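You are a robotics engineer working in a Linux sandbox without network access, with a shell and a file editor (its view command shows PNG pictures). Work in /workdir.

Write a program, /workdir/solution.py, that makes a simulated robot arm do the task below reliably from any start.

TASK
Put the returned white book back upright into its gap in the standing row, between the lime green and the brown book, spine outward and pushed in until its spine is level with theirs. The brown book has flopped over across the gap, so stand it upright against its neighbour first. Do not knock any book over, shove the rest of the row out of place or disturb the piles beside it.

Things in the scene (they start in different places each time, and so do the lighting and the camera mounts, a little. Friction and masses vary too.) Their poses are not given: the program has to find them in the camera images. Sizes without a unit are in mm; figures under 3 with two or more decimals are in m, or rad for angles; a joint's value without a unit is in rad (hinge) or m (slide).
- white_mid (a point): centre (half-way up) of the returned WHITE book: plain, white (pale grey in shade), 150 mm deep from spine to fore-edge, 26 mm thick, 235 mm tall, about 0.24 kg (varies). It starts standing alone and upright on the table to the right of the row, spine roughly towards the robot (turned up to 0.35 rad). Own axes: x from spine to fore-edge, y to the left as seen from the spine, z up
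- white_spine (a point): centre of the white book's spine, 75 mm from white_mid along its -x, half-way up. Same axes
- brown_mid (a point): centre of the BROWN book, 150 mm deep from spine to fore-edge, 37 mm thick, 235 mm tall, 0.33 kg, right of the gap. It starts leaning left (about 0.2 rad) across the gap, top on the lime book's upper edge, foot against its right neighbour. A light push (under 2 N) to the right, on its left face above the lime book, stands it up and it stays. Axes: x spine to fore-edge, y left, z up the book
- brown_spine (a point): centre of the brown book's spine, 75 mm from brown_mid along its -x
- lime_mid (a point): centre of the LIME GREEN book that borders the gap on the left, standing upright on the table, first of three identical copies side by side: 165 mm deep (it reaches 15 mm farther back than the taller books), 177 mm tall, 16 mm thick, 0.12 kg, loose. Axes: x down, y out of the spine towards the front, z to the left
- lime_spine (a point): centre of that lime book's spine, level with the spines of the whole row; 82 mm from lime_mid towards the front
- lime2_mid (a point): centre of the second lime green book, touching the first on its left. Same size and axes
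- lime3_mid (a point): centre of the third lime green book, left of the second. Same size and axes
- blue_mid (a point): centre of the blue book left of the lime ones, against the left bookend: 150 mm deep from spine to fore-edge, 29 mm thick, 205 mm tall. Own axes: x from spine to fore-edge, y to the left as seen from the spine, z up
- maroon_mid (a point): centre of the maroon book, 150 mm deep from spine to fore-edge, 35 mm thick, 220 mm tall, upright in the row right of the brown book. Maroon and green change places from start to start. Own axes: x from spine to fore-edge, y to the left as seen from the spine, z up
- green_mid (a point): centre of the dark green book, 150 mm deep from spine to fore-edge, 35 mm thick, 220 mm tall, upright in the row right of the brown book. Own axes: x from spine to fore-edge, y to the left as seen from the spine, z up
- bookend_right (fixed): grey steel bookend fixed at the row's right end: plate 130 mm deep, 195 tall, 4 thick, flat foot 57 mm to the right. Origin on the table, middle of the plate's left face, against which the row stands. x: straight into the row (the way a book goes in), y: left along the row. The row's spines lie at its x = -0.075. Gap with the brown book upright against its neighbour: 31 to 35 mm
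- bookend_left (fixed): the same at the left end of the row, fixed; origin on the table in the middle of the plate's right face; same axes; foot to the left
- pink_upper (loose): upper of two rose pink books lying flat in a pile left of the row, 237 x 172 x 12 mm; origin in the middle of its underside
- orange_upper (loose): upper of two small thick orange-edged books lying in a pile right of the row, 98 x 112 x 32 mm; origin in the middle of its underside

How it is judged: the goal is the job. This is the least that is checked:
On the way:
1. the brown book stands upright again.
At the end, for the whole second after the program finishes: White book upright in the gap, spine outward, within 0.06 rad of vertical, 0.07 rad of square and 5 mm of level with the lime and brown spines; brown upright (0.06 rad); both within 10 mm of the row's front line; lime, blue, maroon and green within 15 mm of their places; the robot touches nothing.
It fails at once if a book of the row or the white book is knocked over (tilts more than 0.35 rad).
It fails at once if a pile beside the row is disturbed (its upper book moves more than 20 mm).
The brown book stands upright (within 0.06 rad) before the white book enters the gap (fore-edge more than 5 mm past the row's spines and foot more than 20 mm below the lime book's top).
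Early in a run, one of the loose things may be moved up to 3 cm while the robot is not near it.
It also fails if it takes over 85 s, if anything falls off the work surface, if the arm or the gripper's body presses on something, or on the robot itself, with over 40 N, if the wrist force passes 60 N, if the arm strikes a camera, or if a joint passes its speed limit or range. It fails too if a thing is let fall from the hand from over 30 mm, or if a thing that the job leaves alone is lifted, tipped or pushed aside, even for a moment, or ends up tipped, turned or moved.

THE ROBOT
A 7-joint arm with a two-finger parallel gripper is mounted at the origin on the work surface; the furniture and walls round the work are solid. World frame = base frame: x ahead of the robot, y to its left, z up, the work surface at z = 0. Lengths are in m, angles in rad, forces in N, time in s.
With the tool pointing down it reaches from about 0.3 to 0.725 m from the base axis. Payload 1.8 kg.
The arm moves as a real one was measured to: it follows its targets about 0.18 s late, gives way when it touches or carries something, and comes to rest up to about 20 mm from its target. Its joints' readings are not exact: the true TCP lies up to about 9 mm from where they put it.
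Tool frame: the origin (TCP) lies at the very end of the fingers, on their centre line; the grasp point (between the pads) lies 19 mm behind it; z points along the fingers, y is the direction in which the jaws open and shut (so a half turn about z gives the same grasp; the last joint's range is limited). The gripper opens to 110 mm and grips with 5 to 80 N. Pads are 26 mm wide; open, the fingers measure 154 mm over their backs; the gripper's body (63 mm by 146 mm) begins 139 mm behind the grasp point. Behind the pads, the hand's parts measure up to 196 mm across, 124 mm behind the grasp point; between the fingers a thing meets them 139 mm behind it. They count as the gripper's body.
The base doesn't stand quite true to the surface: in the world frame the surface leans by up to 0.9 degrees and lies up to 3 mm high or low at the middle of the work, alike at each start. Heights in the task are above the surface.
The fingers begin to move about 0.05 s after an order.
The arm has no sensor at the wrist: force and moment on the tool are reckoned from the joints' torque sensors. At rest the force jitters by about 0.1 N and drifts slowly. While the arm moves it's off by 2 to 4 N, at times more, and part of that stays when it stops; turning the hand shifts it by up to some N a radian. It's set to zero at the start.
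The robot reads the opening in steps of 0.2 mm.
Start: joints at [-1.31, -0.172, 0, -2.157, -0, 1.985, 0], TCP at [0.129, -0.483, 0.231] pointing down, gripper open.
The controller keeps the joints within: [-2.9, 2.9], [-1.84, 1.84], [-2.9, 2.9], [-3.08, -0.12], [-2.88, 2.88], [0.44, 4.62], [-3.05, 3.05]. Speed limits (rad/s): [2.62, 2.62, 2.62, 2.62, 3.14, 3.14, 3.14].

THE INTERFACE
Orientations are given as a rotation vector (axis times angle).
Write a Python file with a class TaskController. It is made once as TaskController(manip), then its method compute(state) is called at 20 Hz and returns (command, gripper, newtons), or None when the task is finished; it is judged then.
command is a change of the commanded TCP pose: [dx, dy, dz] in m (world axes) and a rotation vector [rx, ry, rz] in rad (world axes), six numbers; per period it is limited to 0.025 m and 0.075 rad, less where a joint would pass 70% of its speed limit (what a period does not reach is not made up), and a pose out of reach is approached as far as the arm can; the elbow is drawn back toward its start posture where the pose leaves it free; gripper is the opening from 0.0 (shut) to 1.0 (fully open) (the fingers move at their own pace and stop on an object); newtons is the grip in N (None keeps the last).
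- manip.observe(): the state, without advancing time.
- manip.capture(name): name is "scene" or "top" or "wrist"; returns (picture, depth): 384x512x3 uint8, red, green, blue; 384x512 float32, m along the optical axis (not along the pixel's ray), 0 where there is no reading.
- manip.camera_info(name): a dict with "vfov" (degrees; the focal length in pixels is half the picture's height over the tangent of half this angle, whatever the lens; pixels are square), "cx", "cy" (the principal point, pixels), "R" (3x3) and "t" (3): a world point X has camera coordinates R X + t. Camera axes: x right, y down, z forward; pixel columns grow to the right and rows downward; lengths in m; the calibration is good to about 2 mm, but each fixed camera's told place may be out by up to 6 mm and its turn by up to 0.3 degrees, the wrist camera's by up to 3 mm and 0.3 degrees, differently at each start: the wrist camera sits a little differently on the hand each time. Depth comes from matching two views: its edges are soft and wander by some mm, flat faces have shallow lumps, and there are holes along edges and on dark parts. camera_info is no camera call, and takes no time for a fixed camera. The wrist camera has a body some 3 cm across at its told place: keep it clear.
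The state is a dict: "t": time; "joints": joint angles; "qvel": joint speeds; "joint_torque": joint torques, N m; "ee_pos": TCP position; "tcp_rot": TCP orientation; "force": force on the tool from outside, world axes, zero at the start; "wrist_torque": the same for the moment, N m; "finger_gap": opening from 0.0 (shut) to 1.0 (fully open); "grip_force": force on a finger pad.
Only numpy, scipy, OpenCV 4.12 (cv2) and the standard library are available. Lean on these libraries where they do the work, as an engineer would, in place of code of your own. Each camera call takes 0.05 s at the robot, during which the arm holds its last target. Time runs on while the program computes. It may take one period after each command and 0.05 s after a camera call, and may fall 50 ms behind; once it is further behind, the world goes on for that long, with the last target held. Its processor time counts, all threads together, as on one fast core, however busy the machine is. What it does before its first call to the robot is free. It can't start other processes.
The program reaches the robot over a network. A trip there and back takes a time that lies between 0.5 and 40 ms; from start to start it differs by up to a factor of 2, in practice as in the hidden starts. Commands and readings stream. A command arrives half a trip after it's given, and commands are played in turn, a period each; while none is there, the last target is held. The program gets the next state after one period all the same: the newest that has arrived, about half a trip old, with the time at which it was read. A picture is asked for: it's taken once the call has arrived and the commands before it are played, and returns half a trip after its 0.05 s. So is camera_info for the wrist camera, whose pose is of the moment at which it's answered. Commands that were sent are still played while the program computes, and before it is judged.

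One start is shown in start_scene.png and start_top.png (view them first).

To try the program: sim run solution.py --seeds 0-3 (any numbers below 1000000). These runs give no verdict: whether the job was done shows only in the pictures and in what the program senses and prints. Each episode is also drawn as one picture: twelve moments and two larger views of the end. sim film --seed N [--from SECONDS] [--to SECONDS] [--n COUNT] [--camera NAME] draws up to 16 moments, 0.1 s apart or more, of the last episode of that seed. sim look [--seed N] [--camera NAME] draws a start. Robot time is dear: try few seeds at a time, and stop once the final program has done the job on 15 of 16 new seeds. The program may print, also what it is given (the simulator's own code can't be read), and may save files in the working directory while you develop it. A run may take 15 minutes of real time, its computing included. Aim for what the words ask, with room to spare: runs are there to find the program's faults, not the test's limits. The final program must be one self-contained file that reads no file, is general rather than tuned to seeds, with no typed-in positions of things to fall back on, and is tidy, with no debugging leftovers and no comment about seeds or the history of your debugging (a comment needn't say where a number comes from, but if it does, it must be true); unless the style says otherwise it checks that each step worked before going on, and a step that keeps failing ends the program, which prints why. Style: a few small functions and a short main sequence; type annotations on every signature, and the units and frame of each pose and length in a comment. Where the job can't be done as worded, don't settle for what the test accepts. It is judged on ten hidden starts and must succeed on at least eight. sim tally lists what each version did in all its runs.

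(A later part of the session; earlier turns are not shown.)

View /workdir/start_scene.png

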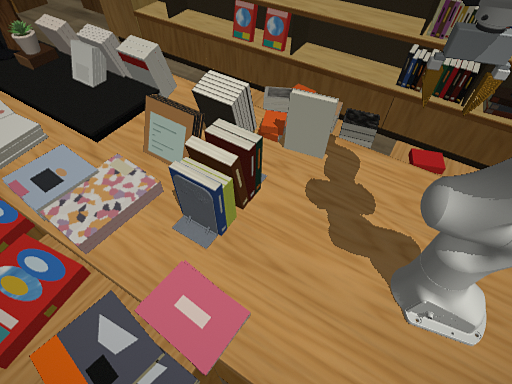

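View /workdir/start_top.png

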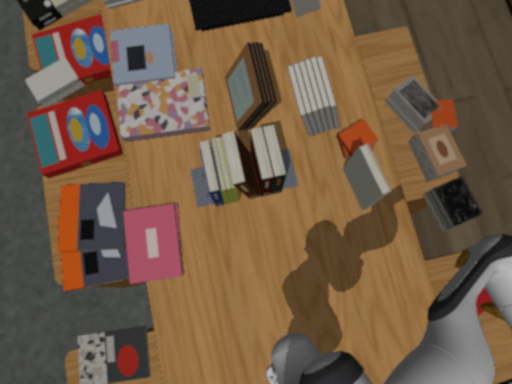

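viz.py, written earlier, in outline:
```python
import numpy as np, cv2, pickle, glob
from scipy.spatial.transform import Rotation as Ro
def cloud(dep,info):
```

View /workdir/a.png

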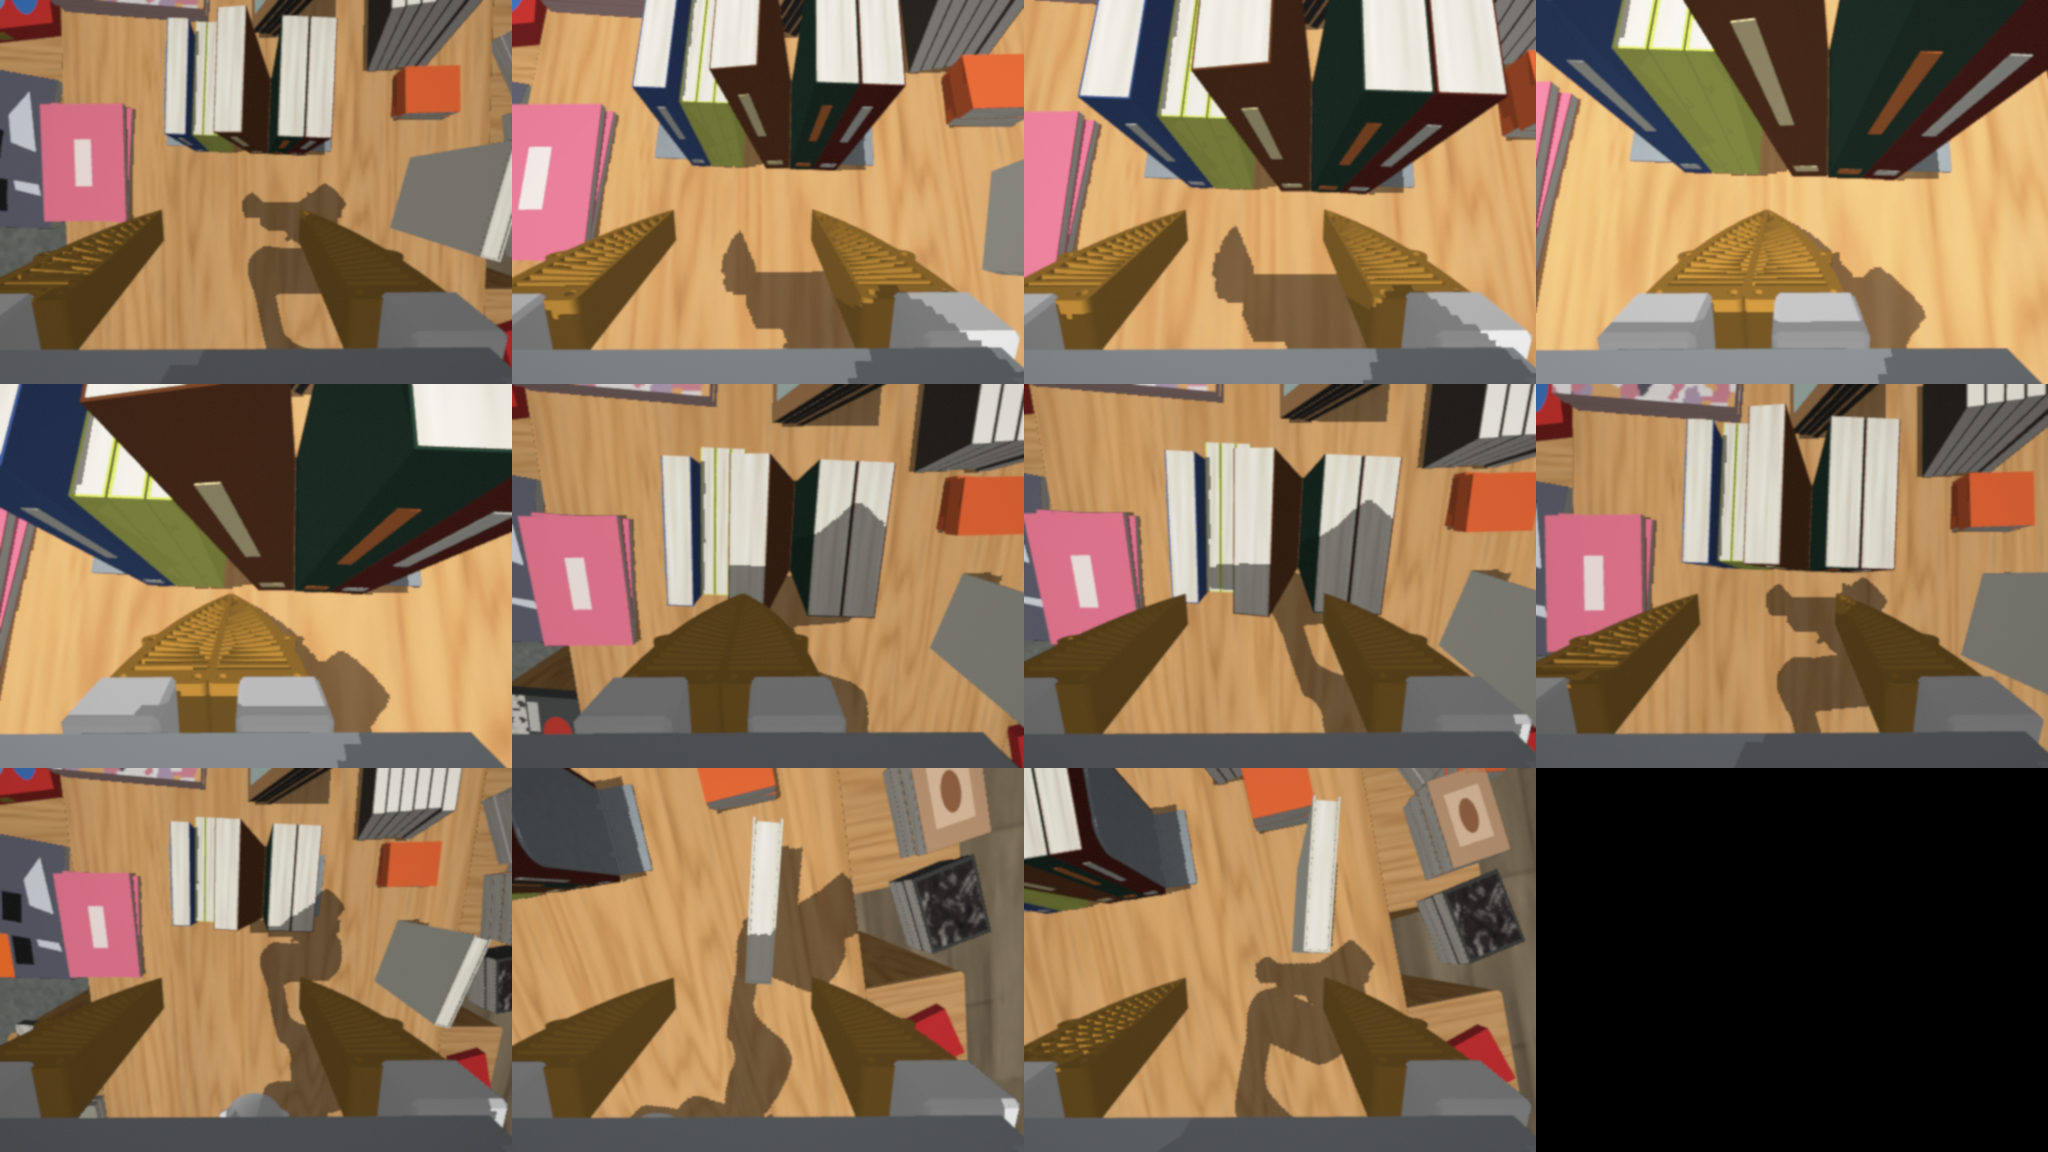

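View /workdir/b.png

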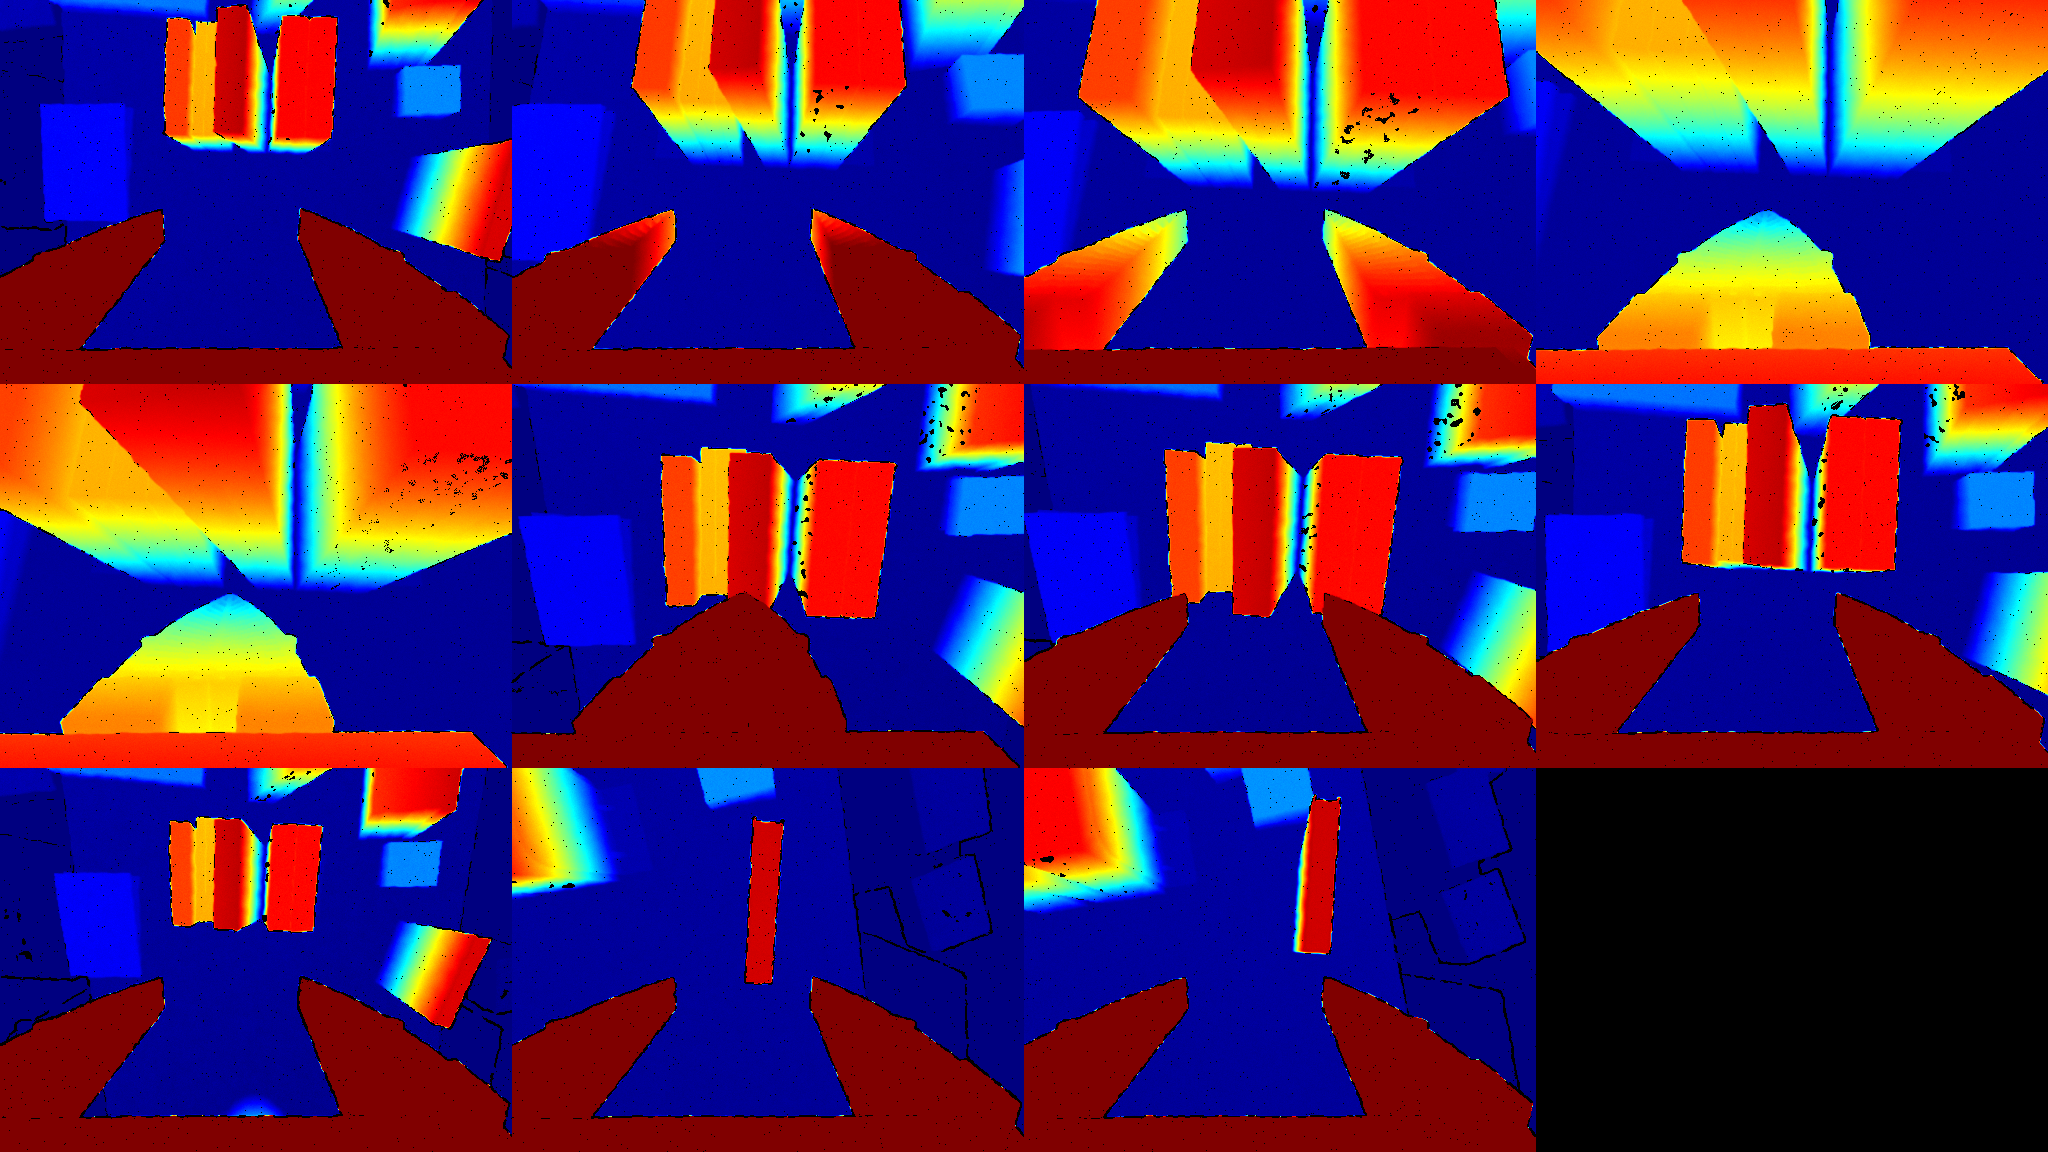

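```bash
cd /workdir; cat > v3.py <<'E'
from viz import *
np.set_printoptions(suppress=True,linewidth=200,precision=1)
log,pics=pickle.load(open('data/exp.pkl','rb'))
def table(P):
    Q=P[::4,::4].reshape(-1,3);Q=Q[np.abs(Q[:,2])<.02];A=np.c_[Q[:,:2]-[.5,0],np.ones(len(Q))];c=np.array([0,0,np.median(Q[:,2])])
    for tol in(.01,.005,.003,.003):
        k=np.abs(Q[:,2]-A@c)<tol;c=np.linalg.lstsq(A[k],Q[k,2],rcond=None)[0]
    return c,np.std((Q[:,2]-A@c)[k])
def show(dep,info):
    P=cloud(dep,info);c,s=table(P);print(' table',c*1e3,round(s*1e3,2))
    H=P[...,2]-(P[...,:2]-[.5,0])@c[:2]-c[2]
    for h in(.177,.205,.22,.235):
        m=((np.abs(H-h)<.006)&(dep>0)).astype(np.uint8)
        m2=cv2.morphologyEx(cv2.morphologyEx(m,cv2.MORPH_CLOSE,np.ones((3,3))),cv2.MORPH_OPEN,np.ones((5,5)))
        n,l=cv2.connectedComponents(m2)
        for i in range(1,n):
            k=(l==i)&(m>0);Q=P[k]
            if len(Q)<100: continue
            (x,y),(w,hh),a=cv2.minAreaRect((Q[:,:2]*1e3).astype(np.float32))
            if w<hh:w,hh,a=hh,w,a-90
            print('   ',h,np.array([x,y,w,hh,np.radians(a)*1e3,np.median(H[k])*1e3]),len(Q))
    return P
for i,((im,dep),info,st) in enumerate(pics):
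    print(i);P=show(dep,info)
    Rt=Ro.from_rotvec(st['tcp_rot']).as_matrix();T=(P[dep>0]-st['ee_pos'])@Rt*1e3
    print(' cam',Rt.T@(-info['R'].T@info['t']-st['ee_pos'])*1e3)
    if i in(3,8):
        for z in(4,2,0,-2,-5,-10,-20,-30,-40,-60,-80):
            Q=T[(np.abs(T[:,2]-z)<1)&(np.abs(T[:,0])<25)&(np.abs(T[:,1])<90)]
            if len(Q)>3:print('     z',z,len(Q),np.percentile(Q[:,0],[1,50,99]),np.percentile(Q[:,1],[1,99]),np.abs(Q[:,1]).min())
for f in sorted(glob.glob('data/g*.pkl')):
    d=pickle.load(open(f,'rb'));print(f);show(d['top'][0][1],d['top'][1])
E
python3 v3.py
```

View /workdir/pics/film_5_0.png

```text
0
 table [5.  4.8 7.8] 1.06
    0.177 [ 700.1 -191.    33.3    3.1 1549.3  177.3] 120
    0.177 [ 701.1 -254.    45.4    5.8 1474.3  177.5] 142
    0.177 [620.2  81.3 157.4  33.3 -41.3 174.1] 2329
    0.177 [ 456.6 -290.3  143.9    5.  -269.8  177.3] 610
    0.205 [ 700.4 -194.9   55.1   15.1 1358.2  206.1] 287
    0.205 [ 700.6 -248.9   51.7    4.7 1460.9  205.2] 211
    0.205 [613.4 110.9 150.8  29.4 -40.8 204.5] 2486
    0.205 [ 454.9 -290.2  145.5    4.8 -253.6  205.1] 749
    0.22 [ 700.9 -227.3   90.2    6.1 1528.7  217.8] 322
    0.22 [607.4 -57.4 152.   69.3 -41.9 219.7] 6424
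    0.22 [ 453.9 -290.1  144.1    4.9 -257.8  220.2] 823
    0.235 [610.6  37.5 150.4  36.1 -32.2 234.1] 3607
    0.235 [ 447.8 -302.2  138.9   30.3 -252.3  232.2] 1865
 cam [  75.8   20.4 -220.6]
1
 table [4.1 5.2 7.7] 0.88
    0.177 [597.7  91.5 122.6  72.3  31.8 175. ] 3672
    0.177 [  534.1    32.2    37.      5.1 -1524.2   177. ] 263
    0.177 [ 531.2  -57.5   57.     3.2 1546.   177. ] 403
    0.205 [581.5 113.2  91.2  30.4 -44.3 204.6] 3137
    0.205 [  535.2    37.4    37.8     6.6 -1553.6   204.8] 371
    0.205 [ 531.1  -56.7   61.5    3.  1546.   205. ] 605
    0.205 [419.6  93.   28.8   9.7 373.6 204.4] 256
    0.22 [570.5 -55.7  81.4  71.6 -39.  219.7] 7681
    0.22 [  535.7    39.3    37.5     8.6 -1468.1   220. ] 432
    0.22 [  422.9   -29.7    13.7     7.5 -1567.8   221.1] 130
    0.22 [  421.4   104.4    14.3     8.3 -1428.1   220.5] 152
    0.22 [411.4  92.3  27.9   6.8 211.9 219.9] 273
    0.235 [565.5  40.8  65.3  36.5 -30.4 233.9] 3416
    0.235 [  415.8   -30.6    26.2     6.6 -1511.3   235.1] 296
    0.235 [  414.7   106.7    21.6     6.4 -1569.8   235.1] 217
    0.235 [403.2  92.5  28.1   4.9 117.  235.2] 355
 cam [  75.9   20.4 -220.5]
2
 table [3.8 3.  6.7] 0.8
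    0.177 [585.   92.3  97.7  76.1  40.5 175.5] 5637
    0.177 [  534.3    30.1    37.4     5.2 -1492.1   177.3] 490
    0.177 [ 530.9  -57.8   65.9    2.3 1541.   177.3] 787
    0.177 [457.  102.8  43.5  24.7 880.8 177.3] 947
    0.177 [  457.3   -32.2    32.     15.6 -1570.6   177.2] 542
    0.205 [570.2 113.1  69.5  33.  -21.7 204.6] 5641
    0.205 [550.8 -38.4 100.5  52.7 751.3 205.5] 2002
    0.205 [  535.8    36.3    39.3     8.1 -1543.2   205.2] 834
    0.205 [444.2 106.4  49.3  26.  968.  205.4] 1952
    0.205 [  446.1   -30.5    46.4    24.6 -1010.2   205.2] 1420
    0.22 [575.3  19.   27.1   2.4 -63.7 220.3] 154
    0.22 [ 559.   -58.3   74.3   59.4 1544.   219.7] 14053
    0.22 [ 541.7   30.6   51.    27.3 -938.8  220.3] 1328
    0.22 [  432.1   -37.2    41.8    27.  -1568.4   221.1] 3092
    0.22 [  431.    108.5    40.7    26.6 -1570.1   221. ] 3455
    0.235 [552.9  39.8  40.5  37.3 -40.2 233.8] 5908
    0.235 [  435.7   -42.5    35.7    15.4 -1226.3   235.2] 2369
    0.235 [432.  106.1  20.5   8.7 495.2 233.7] 1273
 cam [  75.8   20.5 -220.4]
3
 table [4.9 2.4 6.5] 0.75
    0.177 [ 551.    70.3  119.6   34.8 1532.3  176.2] 8567
    0.177 [ 535.9  -49.3   81.2   35.9 1074.7  177.3] 3538
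    0.177 [ 432.9   63.1   35.8   15.4 1273.6  177.4] 2196
    0.177 [ 434.3    9.1   31.4    6.7 1570.5  177.4] 1850
    0.205 [  536.6   102.3    11.4     6.3 -1133.1   201.4] 417
    0.205 [  535.2    35.5    40.      9.8 -1488.5   203.3] 2210
    0.205 [ 530.9  -45.1   52.2   11.5 1354.4  204.6] 4055
    0.205 [  428.8    17.4   114.      3.1 -1565.8   209.9] 2826
    0.205 [  428.7    80.1    16.1     2.2 -1427.9   210. ] 205
    0.22 [ 427.3   19.6  111.6    4.  1569.3  216. ] 8094
 cam [  75.9   20.4 -220.5]
     z 4 5 [-24.7 -20.4   7.8] [-58.6  42.9] 5.077058505378783
     z 2 5 [-22.9  -3.8   8.9] [-3.8 45.2] 4.180973701985013
     z 0 7 [-21.9   6.2   9.7] [-56.6  42.3] 0.6868689070957902
     z -2 9 [-20.5   8.6  10.4] [-52.4  38.4] 0.25016467706365186
     z -5 5 [-23.6  10.3  11.2] [-66.5  28. ] 1.0398784997876238
     z -10 19 [ 0.7 10.6 11.4] [-7.1 24.4] 0.17179336232544168
     z -20 31 [ 2.1  9.9 11.4] [-12.3  25.9] 0.31410532955821624
     z -30 48 [ 4.8 10.8 11.7] [-23.4  19.2] 0.0631717752244362
     z -40 71 [ 1.4 10.7 11.9] [-35.9  22.4] 0.9847881039028741
     z -60 127 [ 7.2 11.3 12.2] [-32.4  29.6] 0.037490177849581856
     z -80 219 [ 6.2 11.1 12.1] [-34.7  39.1] 0.23911620889512789
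4
 table [5.  2.1 6.2] 0.75
    0.177 [547.8  97.1  71.9  58.1 670.3 176.1] 7800
    0.177 [549.3 -37.8  97.2  48.8 730.5 177.2] 3318
    0.177 [  535.1    30.4    39.4     6.1 -1542.6   177.5] 1152
    0.177 [ 463.8   63.4   36.3   15.  1286.   177.4] 2227
    0.177 [  465.7    10.     31.6     7.7 -1504.5   177.4] 1910
    0.205 [553.9 100.5  36.8   9.2  13.1 203.5] 2464
    0.205 [ 543.2   27.8   53.7   30.3 -942.8  205.5] 3205
    0.205 [541.1 -32.4  59.1  30.5 767.3 205.2] 4284
    0.205 [  460.3    25.9   123.6     3.2 -1561.5   209.8] 3867
    0.22 [  538.1    35.9    45.8    21.2 -1233.1   220.5] 4959
    0.22 [ 543.2  -36.    30.4   26.2 1526.5  219.5] 8740
    0.22 [  458.2    20.5   110.1     3.7 -1563.5   215.8] 7163
    0.235 [  536.     40.1    37.9     8.9 -1554.8   232.1] 4469
 cam [  75.8   20.5 -220.6]
5
 table [5.2 2.8 6.2] 0.95
    0.177 [621.5  78.5 157.5  34.6 -34.1 174. ] 3937
    0.177 [ 413.  -296.5   56.2    5.4 -289.8  176.6] 361
    0.205 [ 722.9 -173.    53.9   18.2  218.6  209.4] 807
    0.205 [613.3 109.6 149.2  30.4 -38.7 204.7] 4178
    0.22 [ 721.1 -194.3   49.1   24.9  233.3  216.3] 1305
    0.22 [606.3 -59.6 150.4  70.9 -35.8 219.7] 10976
    0.235 [619.7  35.8 131.5  36.3 -35.6 234.1] 5527
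 cam [  75.9   20.5 -220.5]
6
 table [4.9 2.7 6.3] 0.93
    0.177 [621.4  79.5 158.1  33.  -52.7 174. ] 3962
    0.177 [ 421.2 -298.4   56.9    4.8 -261.2  176.6] 402
    0.205 [ 721.6 -176.1   47.5   16.    -5.8  209.3] 779
    0.205 [613.5 109.  149.5  29.9 -39.1 204.6] 4164
    0.22 [ 719.7 -197.9   40.6   31.    -3.   216.6] 1479
    0.22 [606.5 -59.7 150.1  70.7 -37.6 219.7] 10652
    0.235 [610.3  35.7 149.4  36.8 -34.9 234.1] 6538
 cam [  75.9   20.4 -220.5]
7
 table [4.3 4.5 6.7] 0.95
    0.177 [ 700.5 -238.2   88.2    5.6 1536.5  177.1] 421
    0.177 [620.5  80.7 157.7  33.1 -44.9 174.2] 3469
    0.205 [ 701.7 -211.    94.1   29.3 1296.5  206.5] 752
    0.205 [613.2 110.4 150.1  29.4 -39.2 204.6] 3886
    0.22 [ 706.8 -215.2   62.3   18.5 1483.4  218.9] 1073
    0.22 [607.5 -58.4 151.4  70.8 -35.6 219.7] 10306
    0.235 [611.3  37.3 152.1  36.6 -40.2 234.2] 5889
 cam [  76.    20.4 -220.2]
8
 table [4.9 3.7 6.6] 1.15
    0.177 [621.4  80.2 156.2  34.7 -57.6 174. ] 1703
    0.205 [ 727.3 -174.    58.3   10.9   10.   209.5] 256
    0.205 [614.2 110.3 148.3  30.9 -39.4 204.5] 1925
    0.22 [  727.2  -213.3    60.8    55.3 -1532.6   219.9] 1722
    0.22 [607.3 -58.3 147.9  68.5 -42.7 219.6] 4763
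    0.22 [ 471.2 -311.6  105.4    5.6 -267.   220.2] 377
    0.235 [ 723.2 -258.1   53.4   26.5   99.9  231.8] 726
    0.235 [611.1  36.5 146.9  35.6 -35.3 234.1] 2671
    0.235 [ 453.9 -321.1  145.3   31.  -262.8  232.1] 1593
 cam [  75.9   20.5 -220.5]
     z 2 6 [1.6 6.7 9.3] [-80.6  66.3] 54.28920802934217
     z 0 6 [-9.7  2.8  8.8] [-55.  70.] 54.352958392689644
     z -2 12 [-13.6   4.2   9.1] [-82.7  73.2] 53.37011643991045
     z -5 30 [-17.    4.6  11.1] [-64.1  77.9] 52.52388500215566
     z -10 53 [-22.6   5.   11.4] [-84.4  71.2] 52.52054612397435
     z -20 74 [-12.8   5.7  11.3] [-68.1  80.9] 52.034109375420435
     z -30 96 [-15.8   7.4  11.9] [-77.8  74.4] 51.94951804022734
     z -40 145 [-12.3   8.9  11.7] [-72.4  78.8] 51.72867385144872
     z -60 219 [-13.3  10.   12.2] [-85.8  84.2] 51.74021994702341
     z -80 332 [-12.6  10.7  12.1] [-86.6  89.1] 51.803414126300815
9
 table [ 4.2 -0.7  7.8] 0.99
    0.177 [ 580.4  -99.   106.5    9.1 -107.5  176.7] 875
    0.205 [ 542.6  -93.5   31.8    5.8 -163.6  203.6] 254
    0.235 [ 449.3 -322.4  146.6   24.6 -263.6  232.3] 4073
 cam [  75.9   20.4 -220.6]
10
 table [ 4.  -1.   8.1] 1.0
    0.177 [597.4 -99.6  83.2   2.6 -52.4 176.9] 375
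    0.177 [ 534.7  -90.6   33.9   12.4 -776.   176.6] 196
    0.205 [ 574.9  -93.9   95.4    7.4 -100.4  205.1] 583
    0.205 [ 528.4  -68.7   32.4    2.2 1533.2  205.1] 136
    0.22 [572.8 -62.8  90.1  64.1 -47.7 219.6] 4852
    0.235 [ 449.7 -321.9  146.4   26.1 -260.2  232.4] 3881
 cam [  75.9   20.4 -220.6]
data/g0_174302.pkl
 table [-3.3  1.5  7. ] 1.67
    0.177 [ 612.3   41.9   79.7   24.6 -221.1  173.9] 103
    0.205 [862.1 -71.  185.3  25.9 -30.2 202.1] 285
    0.205 [634.4  85.4 146.6  22.3 -91.5 203.6] 330
    0.22 [ 778.1 -210.2  158.3   76.2   -5.2  220.6] 724
    0.22 [ 617.9  -85.5  146.2   68.6 -106.   218.9] 1011
    0.235 [ 777.8 -244.1  147.3   34.   -20.3  231.3] 268
    0.235 [627.4  11.8 145.2  35.2 -97.6 233.6] 511
    0.235 [ 466.2 -286.3  135.5   23.6  290.7  232.8] 334
data/g1_176853.pkl
 table [-6.1 -0.2  6.9] 1.63
    0.177 [579.3  77.7  73.   29.3 -35.7 174. ] 157
    0.205 [608.7 115.  145.2  23.7 -37.  203.3] 352
    0.22 [ 775.7 -209.2  158.3   67.6  -95.8  219.9] 809
    0.22 [602.4 -53.5 146.6  65.6 -54.8 218.8] 1084
    0.235 [ 766.9 -251.   142.9   33.3 -133.7  231.4] 286
    0.235 [607.9  40.3 142.7  34.5 -58.9 233.4] 532
    0.235 [ 447.6 -295.3  135.9   22.7 -264.   231.9] 312
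data/g2_196353.pkl
 table [-6.5  3.2 -2.5] 1.64
    0.177 [617.7  52.9 148.4  43.1  12.8 174.6] 571
    0.205 [849.  -63.5 176.3  27.3  52.7 201.8] 281
    0.205 [610.4  89.1 142.8  24.5  30.4 204.6] 388
    0.22 [ 773.5 -200.2  164.9   73.6  -88.2  219.9] 702
    0.22 [615.4 -79.7 146.2  66.2  63.2 220.1] 1088
    0.235 [ 768.1 -236.5  149.4   43.4  -23.7  231.7] 362
    0.235 [611.7  14.4 143.8  31.6  25.  233.9] 498
    0.235 [ 448.9 -331.8  133.8   25.6  -54.9  232.6] 345
data/g3_160023.pkl
 table [-7.3 -4.2  6. ] 1.61
    0.177 [604.1  40.1 145.2  39.4  27.1 174.3] 499
    0.205 [883.2 -73.9 111.9  21.3  10.1 201.9] 172
    0.205 [596.9  75.7 143.4  23.9   7.1 203.9] 360
    0.22 [ 778.4 -214.1  163.4   77.2  -68.2  219.7] 710
    0.22 [598.1 -92.5 146.7  65.1  13.3 218.9] 1053
    0.235 [ 771.2 -252.   143.5   30.5 -105.7  231.4] 238
    0.235 [598.6   1.  145.2  32.9  33.7 234.2] 520
    0.235 [ 474.9 -299.9  132.3   24.5  240.9  232.4] 310
```

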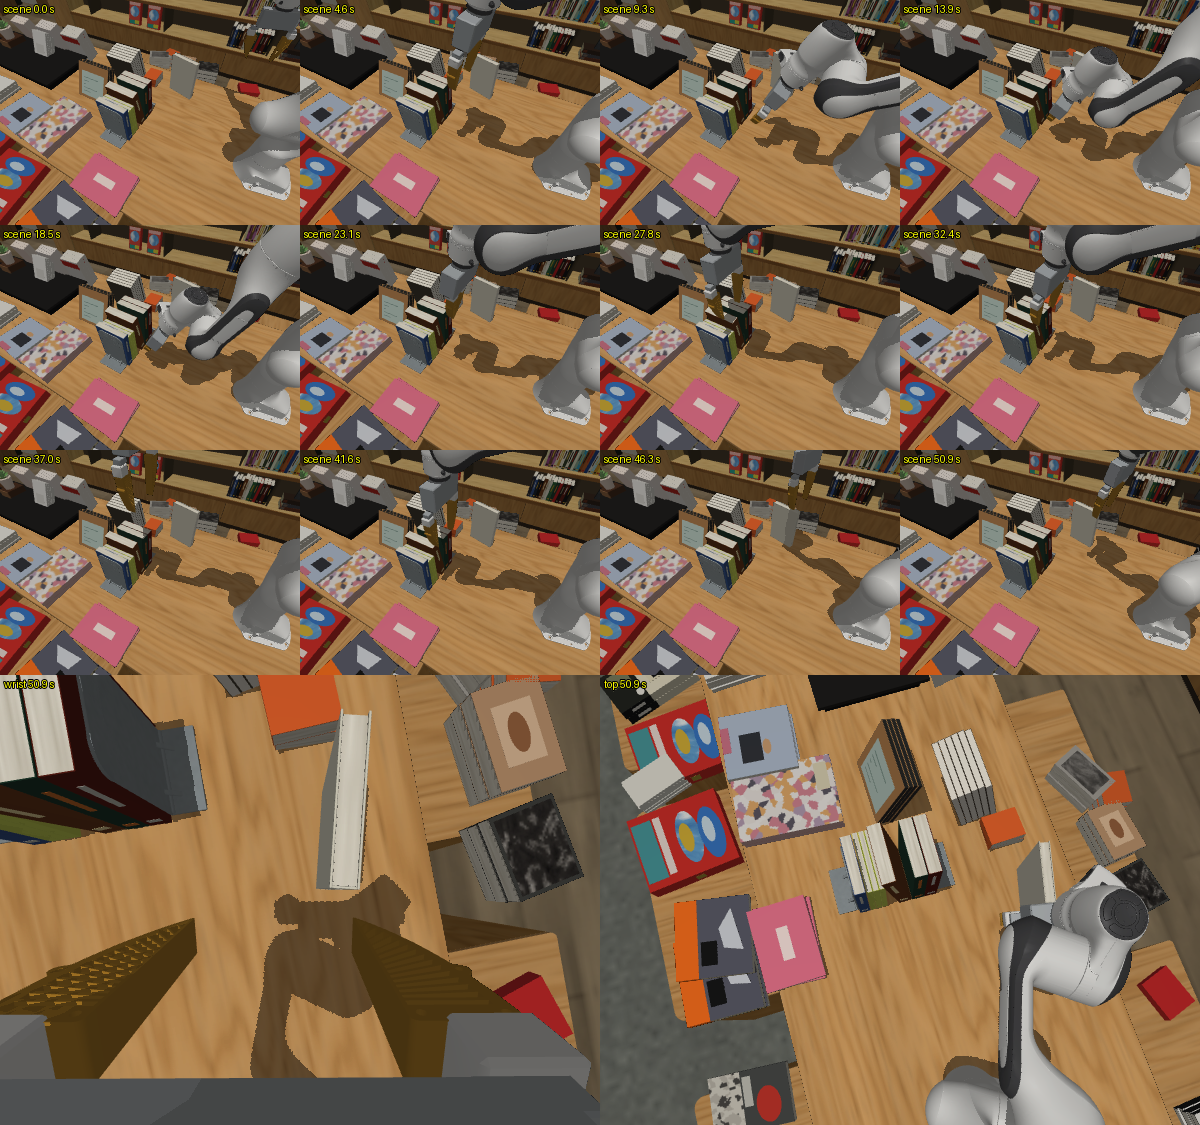

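```bash
cd /workdir; cat > solution.py <<'E'
"""Stand the brown book up, lower the white book into the gap and push it level.

Units are m, rad, N and s throughout. Frames:
  world: the robot's base; x ahead, y left, z up.
  tool:  origin at the TCP; z along the fingers, y across the jaws, x towards the wrist camera.
  book:  origin on the table under the middle of a spine; x to the fore-edge, y left, z up.
         The gap has a book frame too: that of the book which is to stand in it.
A "height" is measured from the table top.
"""
from collections import deque
from typing import Any, Generator, NamedTuple, Optional

import cv2
import numpy as np
from scipy.spatial.transform import Rotation

Steps = Generator[np.ndarray, None, Any]  # yields one command a period (m, rad; world axes)

# Top faces of the books: (height, depth, thickness), m.
WHITE = (0.235, 0.150, 0.026)
BROWN = (0.235, 0.150, 0.037)
BLUE = (0.205, 0.150, 0.029)
LIMES = (0.177, 0.165, 0.048)  # the three lime books together
PAIR = (0.220, 0.150, 0.070)  # maroon and green together
BLUE_FROM_PAIR = 0.168  # m along the row, middle to middle

PERIOD = 0.05  # s
LAG = 4  # periods by which the readings trail the reference
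FULL_OPENING = 0.110  # m
PAD_HALF_WIDTH = 0.013  # m, tool x
GRIP = 45.0  # N
CLEAR_HEIGHT = 0.285  # m; fingertips at this height pass over every book
GRASP_INSET = 0.018  # m from the spine to the TCP, book x
GRASP_HEIGHT = 0.180  # m from the foot to the TCP, book z
STICK_OUT = 0.043  # m that the spine stands proud when let go, so the fingers miss the row
PUSH_HEIGHT = 0.050  # m; low, so that the book slides and does not tip
PUSH_TILT = 0.45  # rad; keeps the gripper's body and the camera in front of the row
LEVEL = 0.002  # m; spines this near each other need no more pushing
TRIES = 3


class StepFailed(Exception):
    """A step did not work; the message says why."""


class Pose(NamedTuple):
    pos: np.ndarray  # TCP, m, world
    rot: Rotation  # tool to world

    def minus(self, other: "Pose") -> np.ndarray:
        """The shift (m) and turn (rad), in world axes, that lead from other to this pose."""
        return np.r_[self.pos - other.pos, (self.rot * other.rot.inv()).as_rotvec()]

    def plus(self, change: np.ndarray) -> "Pose":
        """This pose after a shift (m) and turn (rad) in world axes."""
        return Pose(self.pos + change[:3], Rotation.from_rotvec(change[3:]) * self.rot)


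class Book(NamedTuple):
    origin: np.ndarray  # of the book frame, m, world
    yaw: float  # of the book's x about world z, rad
    thickness: float  # m, book y

    def local(self, points: np.ndarray) -> np.ndarray:
        """World points (m) in the book frame (m)."""
        return Rotation.from_euler("z", -self.yaw).apply(points - self.origin)

    def point(self, x: float, y: float, z: float) -> np.ndarray:
        """A point of the book frame (m) in the world (m)."""
        return self.origin + Rotation.from_euler("z", self.yaw).apply([x, y, z])

    def hand(self, x: float, y: float, z: float, tilt: float = 0.0) -> Pose:
        """World pose with the TCP at x, y, z (m, book frame), fingers down but tilted (rad) to +x."""
        return Pose(self.point(x, y, z), Rotation.from_euler("ZYX", [self.yaw, -tilt, np.pi]))


class View(NamedTuple):
    world: np.ndarray  # each pixel's point, m, world; NaN without a reading
    tool: np.ndarray  # the same points, m, tool frame
    height: np.ndarray  # their heights, m; NaN on the hand too


class Arm:
    """Follows a reference pose, with a PI loop against the arm's friction and sag."""

    def __init__(self, state: dict) -> None:
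        self.state = state
        self.opening = FULL_OPENING  # m, ordered
        self.sent = self.pose()  # commanded pose, world
        self.references = deque([self.sent] * LAG, maxlen=LAG)  # world poses, newest last
        self.bias = np.zeros(6)  # integral term; m, rad, world axes

    def pose(self) -> Pose:
        """The TCP's pose as read, world."""
        return Pose(np.array(self.state["ee_pos"]), Rotation.from_rotvec(self.state["tcp_rot"]))

    def track(self, reference: Pose) -> np.ndarray:
        """This period's command (m, rad; world axes) for a world reference pose."""
        error = self.references[0].minus(self.pose())
        self.references.append(reference)
        limit = np.repeat([0.03, 0.08], 3)  # m, rad
        self.bias = np.clip(self.bias + 2.6 * PERIOD * error, -limit, limit)
        command = reference.plus(self.bias + 0.4 * error).minus(self.sent)
        command /= max(1.0, np.linalg.norm(command[:3]) / 0.024, np.linalg.norm(command[3:]) / 0.07)
        self.sent = self.sent.plus(command)
        return command

    def move(self, goal: Pose, speed: float = 0.2, max_force: float = 25.0) -> Steps:
        """Go straight to a world pose at a mean speed (m/s); fail if the force changes by max_force (N)."""
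        start, force = self.references[-1], np.array(self.state["force"])
        change = goal.minus(start)
        seconds = max(0.6, np.linalg.norm(change[:3]) / speed, np.linalg.norm(change[3:]) / 0.55)
        for share in np.linspace(0, 1, int(seconds / PERIOD) + 1)[1:]:
            yield self.track(start.plus(change * share**2 * (3 - 2 * share)))
            if np.linalg.norm(self.state["force"] - force) > max_force:
                self.references.extend([self.pose()] * LAG)
                yield self.track(self.pose())
                raise StepFailed(f"the hand met a resistance of over {max_force:.0f} N")

    def settle(self, tolerance: float = 0.002, seconds: float = 1.5) -> Steps:
        """Wait, for some seconds at most, until the TCP stays within tolerance (m) of the reference."""
        goal, calm = self.references[-1], 0
        lever = np.repeat([1.0, 0.2], 3)  # a turn counts as the shift it makes 0.2 m from the TCP
        for _ in range(int(seconds / PERIOD)):
            yield self.track(goal)
            calm = calm + 1 if np.abs(goal.minus(self.pose()) * lever).max() < tolerance else 0
            if calm == 4:
                return

    def reach(self, goal: Pose, speed: float = 0.2, tolerance: float = 0.002) -> Steps:
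        """Move to a world pose (speed in m/s), settle there (tolerance in m) and check the arrival."""
        yield from self.move(goal, speed)
        for _ in range(TRIES):
            yield from self.settle(tolerance)
            miss = np.linalg.norm(goal.pos - self.pose().pos)  # m
            if miss < tolerance + 0.003:
                return
        raise StepFailed(f"the hand stays {miss * 1000:.0f} mm from its goal")

    def set_jaws(self, opening: float) -> Steps:
        """Order an opening (m) and hold the arm's target until the fingers have stopped."""
        self.opening = opening
        gaps = []
        while len(gaps) < 8 or (np.ptp(gaps[-4:]) > 0.004 and len(gaps) < 60):
            yield np.zeros(6)
            gaps.append(self.state["finger_gap"])


# Seeing


def table_heights(world: np.ndarray) -> np.ndarray:
    """Heights (m) of an image of world points (m) over the table plane fitted to it."""
    near = world[::6, ::6][np.abs(world[::6, ::6, 2]) < 0.025]
    if len(near) < 50:
        raise StepFailed("the table is not in view")
    terms = np.c_[near[:, :2], np.ones(len(near))]
    plane = np.array([0.0, 0.0, np.median(near[:, 2])])
    for band in (0.010, 0.005, 0.003, 0.003):  # m
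        inside = np.abs(near[:, 2] - terms @ plane) < band
        plane = np.linalg.lstsq(terms[inside], near[inside, 2], rcond=None)[0]
    return world[..., 2] - world[..., 0] * plane[0] - world[..., 1] * plane[1] - plane[2]


def look(manip: Any, arm: Arm, camera: str = "wrist") -> View:
    """Take a depth picture, with the arm at rest."""
    depth, info, hand = manip.capture(camera)[1], manip.camera_info(camera), arm.pose()
    depth = np.where(depth > 0, depth, cv2.medianBlur(depth, 3))
    depth[depth == 0] = np.nan
    focal = depth.shape[0] / 2 / np.tan(np.radians(info["vfov"]) / 2)  # pixels
    rows, columns = np.indices(depth.shape, sparse=True)
    seen = np.dstack([(columns - info["cx"]) / focal * depth, (rows - info["cy"]) / focal * depth, depth])
    world = (seen - info["t"]) @ np.asarray(info["R"])
    tool = (world - hand.pos) @ hand.rot.as_matrix()
    on_hand = (np.abs(tool[..., 0]) < 0.035) & (np.abs(tool[..., 1]) < 0.11) & (tool[..., 2] < 0.005)
    return View(world, tool, np.where(on_hand, np.nan, table_heights(world)))


def find_books(view: View, top: tuple[float, float, float]) -> list[Book]:
    """Every book whose top face has about this height, depth and thickness (m)."""
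    level = (np.abs(view.height - top[0] + 0.001) < 0.007).astype(np.uint8)
    count, labels = cv2.connectedComponents(cv2.morphologyEx(level, cv2.MORPH_OPEN, np.ones((5, 5))))
    books = []
    for label in range(1, count):
        face = np.nonzero(labels == label)
        feet = view.world[face] - np.outer(view.height[face], [0, 0, 1])  # on the table, m, world
        spread = np.cov(feet[:, :2].T)
        yaw = 0.5 * np.arctan2(2 * spread[0, 1], spread[0, 0] - spread[1, 1])
        middle = Book(feet.mean(axis=0), yaw, 0.0)
        low, high = np.percentile(middle.local(feet), [0.5, 99.5], axis=0)
        depth, thickness, _ = high - low
        if abs(depth - top[1]) < 0.03 and abs(thickness - top[2]) < 0.012:
            books.append(Book(middle.point(low[0], (low[1] + high[1]) / 2, 0.0), yaw, thickness))
    return books


def nearest(books: list[Book], place: np.ndarray, radius: float) -> Optional[Book]:
    """The book whose origin is nearest to a place (m, world), if within radius (m) of it."""
    misses = [np.linalg.norm(book.origin - place) for book in books]
    return books[np.argmin(misses)] if books and min(misses) < radius else None


def stands_alone(view: View, book: Book) -> bool:
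    """Whether there is nothing tall close to either cover."""
    x, y, _ = book.local(view.world[(view.height > 0.19) & (view.height < 0.26)]).T  # m, book frame
    return np.count_nonzero((x > 0) & (x < 0.12) & (np.abs(y) > 0.03) & (np.abs(y) < 0.09)) < 60


def survey(manip: Any, arm: Arm) -> tuple[Book, Book]:
    """Rough frames of the maroon and green pair and of the white book, from the top camera."""
    for _ in range(2 * TRIES):
        view = look(manip, arm, "top")
        blues = find_books(view, BLUE)
        pairs = [pair for pair in find_books(view, PAIR)
                 if nearest(blues, pair.point(0.0, BLUE_FROM_PAIR, 0.0), 0.03)]
        whites = [book for book in find_books(view, WHITE) if stands_alone(view, book)]
        white = nearest(whites, pairs[0].origin, 0.5) if len(pairs) == 1 else None
        if white:
            return pairs[0], white
    raise StepFailed("the top camera does not show the row and the white book")


def locate(manip: Any, arm: Arm, name: str, top: tuple[float, float, float], place: np.ndarray) -> Book:
    """Measure with the wrist camera the book with this top (m) whose spine is near place (m, world)."""
    for _ in range(TRIES):
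        book = nearest(find_books(look(manip, arm), top), place, 0.06)
        if book:
            return book
    raise StepFailed(f"the wrist camera does not show the {name}")


def measure_gap(manip: Any, arm: Arm, brown: Book) -> Book:
    """The frame and width of the gap between the upright brown book and the lime ones."""
    limes = locate(manip, arm, "lime books", LIMES, brown.point(0.0, BROWN[2] + LIMES[2], 0.0))
    left, right = brown.local(limes.origin)[1] - limes.thickness / 2, brown.thickness / 2  # m, brown's y
    if left - right < WHITE[2] + 0.002:
        raise StepFailed(f"the gap is only {(left - right) * 1000:.0f} mm wide")
    return Book(brown.point(0.0, (left + right) / 2, 0.0), (brown.yaw + limes.yaw) / 2, left - right)


def measure_held(view: View) -> float:
    """Check that the white book sits straight in the hand; how far left of the TCP it is seen (m)."""
    x, y, z = view.tool.reshape(-1, 3).T  # m, tool frame
    top = (x > 0.035) & (x < 0.12) & (np.abs(y) < 0.025) & (np.abs(z + WHITE[0] - GRASP_HEIGHT) < 0.02)
    if np.count_nonzero(top) < 1000:
        raise StepFailed("the white book is not in the hand")
    droop = np.polyfit(x[top], z[top], 1)[0]  # rad
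    if abs(droop) > 0.1:
        raise StepFailed(f"the white book has turned {droop:.2f} rad in the hand")
    return -np.percentile(y[top], [2, 98]).mean()


def measure_proud(view: View, gap: Book) -> float:
    """How far (m, along the gap's -x) the white spine stands out from the lime and brown spines."""
    x, y, _ = gap.local(view.world[(view.height > 0.08) & (view.height < 0.165)]).T  # m, gap frame
    side = gap.thickness / 2
    strips = [x[(np.abs(y - middle) < 0.005) & (x > -0.06) & (x < 0.02)]
              for middle in (0.0, side + 0.009, -side - BROWN[2] / 2)]
    if min(map(len, strips)) < 30:
        raise StepFailed("the wrist camera does not show the three spines")
    white, lime, brown = map(np.median, strips)
    return (lime + brown) / 2 - white


# Doing


def viewpoint(book: Book, left: float = 0.0) -> Pose:
    """World pose from which the wrist camera looks down on the tops at y = left (m, book frame)."""
    return book.hand(-0.03, left + 0.02, CLEAR_HEIGHT, 0.2)


def stand_brown(manip: Any, arm: Arm, pair: Book) -> Steps:
    """Nudge the brown book's top to the right until it stands against the pair; return its frame."""
    upright = (PAIR[2] + BROWN[2]) / 2  # m, pair's y of the upright brown book's middle
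    for attempt in range(TRIES + 1):
        yield from arm.reach(viewpoint(pair, upright + 0.035), tolerance=0.004)
        pair = locate(manip, arm, "maroon and green books", PAIR, pair.origin)
        brown = locate(manip, arm, "brown book", BROWN, pair.point(0.0, upright + 0.02, 0.0))
        overhang = pair.local(brown.point(BROWN[1] / 2, 0.0, 0.0))[1] - upright  # m, of its top
        if overhang < 0.005:
            return brown
        if attempt == TRIES:
            raise StepFailed(f"the brown book still leans by {overhang / BROWN[0]:.2f} rad")
        face = upright + BROWN[2] / 2  # m, pair's y of its left face once upright
        start, end = face + overhang + 0.03, face + 0.02 - 0.004 * attempt  # m, pair's y of the TCP
        x, z = BROWN[1] / 2, BLUE[0] + 0.008  # m, pair frame: mid-depth, just over the blue book
        arm.opening = 0.0
        yield from arm.reach(pair.hand(x, start, BROWN[0] + 0.025), 0.12, 0.005)
        yield from arm.reach(pair.hand(x, start, z), 0.06, 0.003)
        yield from arm.move(pair.hand(x, end, z), 0.03, max_force=8.0)
        yield from arm.settle(0.003, 0.5)
        yield from arm.move(pair.hand(x, end + 0.01, CLEAR_HEIGHT), 0.1)


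def pick_white(manip: Any, arm: Arm, white: Book) -> Steps:
    """Grip the white book from above, next to its spine, and lift its foot over the row's height."""
    for _ in range(TRIES):
        arm.opening = 0.07
        yield from arm.reach(viewpoint(white), tolerance=0.004)
        white = locate(manip, arm, "white book", WHITE, white.origin)
        yield from arm.reach(white.hand(GRASP_INSET, 0.0, WHITE[0] + 0.025), 0.08, 0.004)
        yield from arm.reach(white.hand(GRASP_INSET, 0.0, GRASP_HEIGHT), 0.08, 0.0015)
        yield from arm.set_jaws(0.0)
        if abs(arm.state["finger_gap"] * FULL_OPENING - WHITE[2]) < 0.006:
            yield from arm.move(white.hand(GRASP_INSET, 0.0, GRASP_HEIGHT + CLEAR_HEIGHT), 0.13)
            return
        yield from arm.set_jaws(0.07)
        yield from arm.move(white.hand(GRASP_INSET, 0.0, CLEAR_HEIGHT), 0.1)
    raise StepFailed("the fingers do not close on the white book")


def lower_white(manip: Any, arm: Arm, brown: Book, gap: Book) -> Steps:
    """Lower the held book into the gap, spine proud; return the TCP's y (m, gap frame) that centres it."""
    x, y = GRASP_INSET - STICK_OUT, 0.0  # m, TCP in the gap frame
    aside = 0.008  # m; the foot passes the brown book's top this much further left
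    for _ in range(TRIES):
        yield from arm.reach(gap.hand(x, y + aside, GRASP_HEIGHT + BROWN[0] + 0.03), 0.15, 0.003)
        seen = locate(manip, arm, "brown book", BROWN, brown.origin)
        y = brown.local(seen.point(BROWN[1] / 2, 0.0, 0.0))[1] - measure_held(look(manip, arm))
        yield from arm.move(gap.hand(x, y + aside, GRASP_HEIGHT + LIMES[0] + 0.035), 0.07)
        yield from arm.reach(gap.hand(x, y, GRASP_HEIGHT + LIMES[0] + 0.015), 0.03, 0.001)
        try:
            yield from arm.move(gap.hand(x, y, GRASP_HEIGHT + 0.008), 0.05, max_force=8.0)
        except StepFailed as reason:
            print(f"Lifting the white book out again: {reason}.")
            yield from arm.move(gap.hand(x, y, GRASP_HEIGHT + LIMES[0] + 0.035), 0.07)
            continue
        yield from arm.move(gap.hand(x, y, GRASP_HEIGHT), 0.015)
        yield from arm.settle(0.0015, 0.5)
        return y
    raise StepFailed("the white book keeps catching on its way into the gap")


def let_go(arm: Arm, gap: Book, y: float) -> Steps:
    """Open the jaws, which are at y (m, gap frame), and draw them off the spine."""
    yield from arm.set_jaws(0.055)
    if arm.state["finger_gap"] * FULL_OPENING < WHITE[2] + 0.015:
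        raise StepFailed("the fingers do not open")
    yield from arm.move(gap.hand(-STICK_OUT - 0.035, y, GRASP_HEIGHT), 0.07)


def push_level(manip: Any, arm: Arm, gap: Book, y: float) -> Steps:
    """Push the spine, which is at y (m, gap frame), until it is level with its neighbours'."""
    arm.opening = 0.012  # two fingertips side by side keep the book square
    yield from arm.reach(gap.hand(-STICK_OUT - 0.03, y, PUSH_HEIGHT, PUSH_TILT), 0.07)
    x = -PAD_HALF_WIDTH - 0.008  # m, TCP in the gap frame; the first push stops short
    for _ in range(2 * TRIES):
        yield from arm.move(gap.hand(x, y, PUSH_HEIGHT, PUSH_TILT), 0.022, max_force=12.0)
        yield from arm.settle(0.0015, 0.8)
        proud = measure_proud(look(manip, arm), gap)
        if proud < LEVEL:
            break
        x = gap.local(arm.pose().pos)[0] + 0.8 * proud
    yield from arm.reach(gap.hand(-0.05, y, PUSH_HEIGHT + 0.02, PUSH_TILT), 0.05, 0.004)
    proud = measure_proud(look(manip, arm), gap)
    if abs(proud) > 2 * LEVEL:
        raise StepFailed(f"the white spine ends {proud * 1000:+.1f} mm proud of its neighbours")
    print(f"The white book is in its gap, {proud * 1000:+.1f} mm proud of its neighbours.")


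def reshelve(manip: Any, arm: Arm) -> Steps:
    """The whole job."""
    pair, white = survey(manip, arm)
    start = arm.pose()
    yield from arm.move(Pose(np.r_[start.pos[:2], CLEAR_HEIGHT + 0.05], start.rot), 0.12)
    brown = yield from stand_brown(manip, arm, pair)
    gap = measure_gap(manip, arm, brown)
    yield from pick_white(manip, arm, white)
    y = yield from lower_white(manip, arm, brown, gap)  # m, gap frame
    yield from let_go(arm, gap, y)
    yield from push_level(manip, arm, gap, y)


class TaskController:
    def __init__(self, manip: Any) -> None:
        self.arm = Arm(manip.observe())
        self.steps = reshelve(manip, self.arm)

    def compute(self, state: dict) -> Optional[tuple[np.ndarray, float, float]]:
        """The pose change (m, rad; world axes), opening (0 to 1) and grip (N), or None at the end."""
        self.arm.state = state
        try:
            command = next(self.steps, None)
        except StepFailed as reason:
            print(f"Stopped at {state['t']:.1f} s: {reason}.")
            return None
        return None if command is None else (command, self.arm.opening / FULL_OPENING, GRIP)
E
cat > tail.py <<'E'


# ---- development logging (appended to a copy of the program)
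import pickle
np.set_printoptions(suppress=True,linewidth=200,precision=1)
LOG=[];PICS=[]
def _wrap(n):
    f=globals()[n]
    def g(*a,**k):
        r=f(*a,**k)
        fm=lambda b:(str(np.r_[b.origin,b.yaw,b.thickness]*1e3) if isinstance(b,Book) else [fm(x) for x in b] if isinstance(b,tuple) else round(float(b)*1e3,1))
        print('%.1f'%(LOG[-1][0]['t'] if LOG else 0),n,a[2] if n=='locate' else '',fm(r));return r
    globals()[n]=g
for n in('survey','locate','measure_gap','measure_held','measure_proud'):_wrap(n)
_push=push_level
def push_level(manip,arm,gap,y):
    yield from _push(manip,arm,gap,y)
    if 'check_row' not in globals():
        yield from arm.move(gap.hand(-.06,y,.27,.25));yield from arm.reach(viewpoint(gap),tolerance=.004);look(manip,arm)
class M:
    def __init__(s,m):s.m=m
    def observe(s):return s.m.observe()
    def capture(s,n):s.c=s.m.capture(n);return s.c
    def camera_info(s,n):
        i=s.m.camera_info(n);PICS.append((s.c,i,s.o.arm.state));return i
_T=TaskController
class TaskController(_T):
    def __init__(s,m):
        w=M(m);w.o=s;super().__init__(w)
    def compute(s,st):
        r=super().compute(st);a=s.arm
        LOG.append((st,a.references[-1].pos,a.references[0].minus(a.pose()),a.bias.copy()))
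        if r is None:
            f='data/r%d.pkl'%int(PICS[0][1]['t'][0]*1e6);print(f);pickle.dump((LOG,PICS),open(f,'wb'))
        return r
E
cat > off.py <<'E'
from solution import *
import pickle,glob
np.set_printoptions(suppress=True,linewidth=200,precision=1)
class F:
    def __init__(s,c,i):s.c=c;s.i=i
    def capture(s,n):return s.c
    def camera_info(s,n):return s.i
fm=lambda b:np.r_[b.origin,b.yaw,b.thickness]*1e3
if __name__=='__main__':
    import time
    for f in sorted(glob.glob('data/g*')):
        d=pickle.load(open(f,'rb'));t=time.process_time();print([fm(b) for b in survey(F(*d['top']),Arm(d['st']))],time.process_time()-t)
    log,pics=pickle.load(open('data/exp.pkl','rb'))
    for i in(0,6,7,8,9,10):
        c,info,st=pics[i];v=look(F(c,info),Arm(st))
        print(i,[[fm(b) for b in find_books(v,T)] for T in(PAIR,BROWN,WHITE)])
E
python3 off.py
```

```text
[array([545.5, -83.9,   6.3,  -4.3,  66. ]), array([ 402.6, -305.2,    6.5,  283.9,   23.7])] 0.07740210399999992
[array([530.6, -47.8,   6.3, -73. ,  63.5]), array([ 382.4, -277.7,    7.2, -266.8,   22.6])] 0.06367862899999999
[array([543.6, -83.9,  -3.5,  55.1,  64.8]), array([ 381.8, -326.3,   -3.3,  -81.9,   24.4])] 0.05452984500000002
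Traceback (most recent call last):
  File "/workdir/off.py", line 12, in <module>
    d=pickle.load(open(f,'rb'));t=time.process_time();print([fm(b) for b in survey(F(*d['top']),Arm(d['st']))],time.process_time()-t)
                                                                            ~~~~~~^^^^^^^^^^^^^^^^^^^^^^^^^^^
  File "/workdir/solution.py", line 220, in survey
    raise StepFailed("the top camera does not show the row and the white book")
solution.StepFailed: the top camera does not show the row and the white book
```

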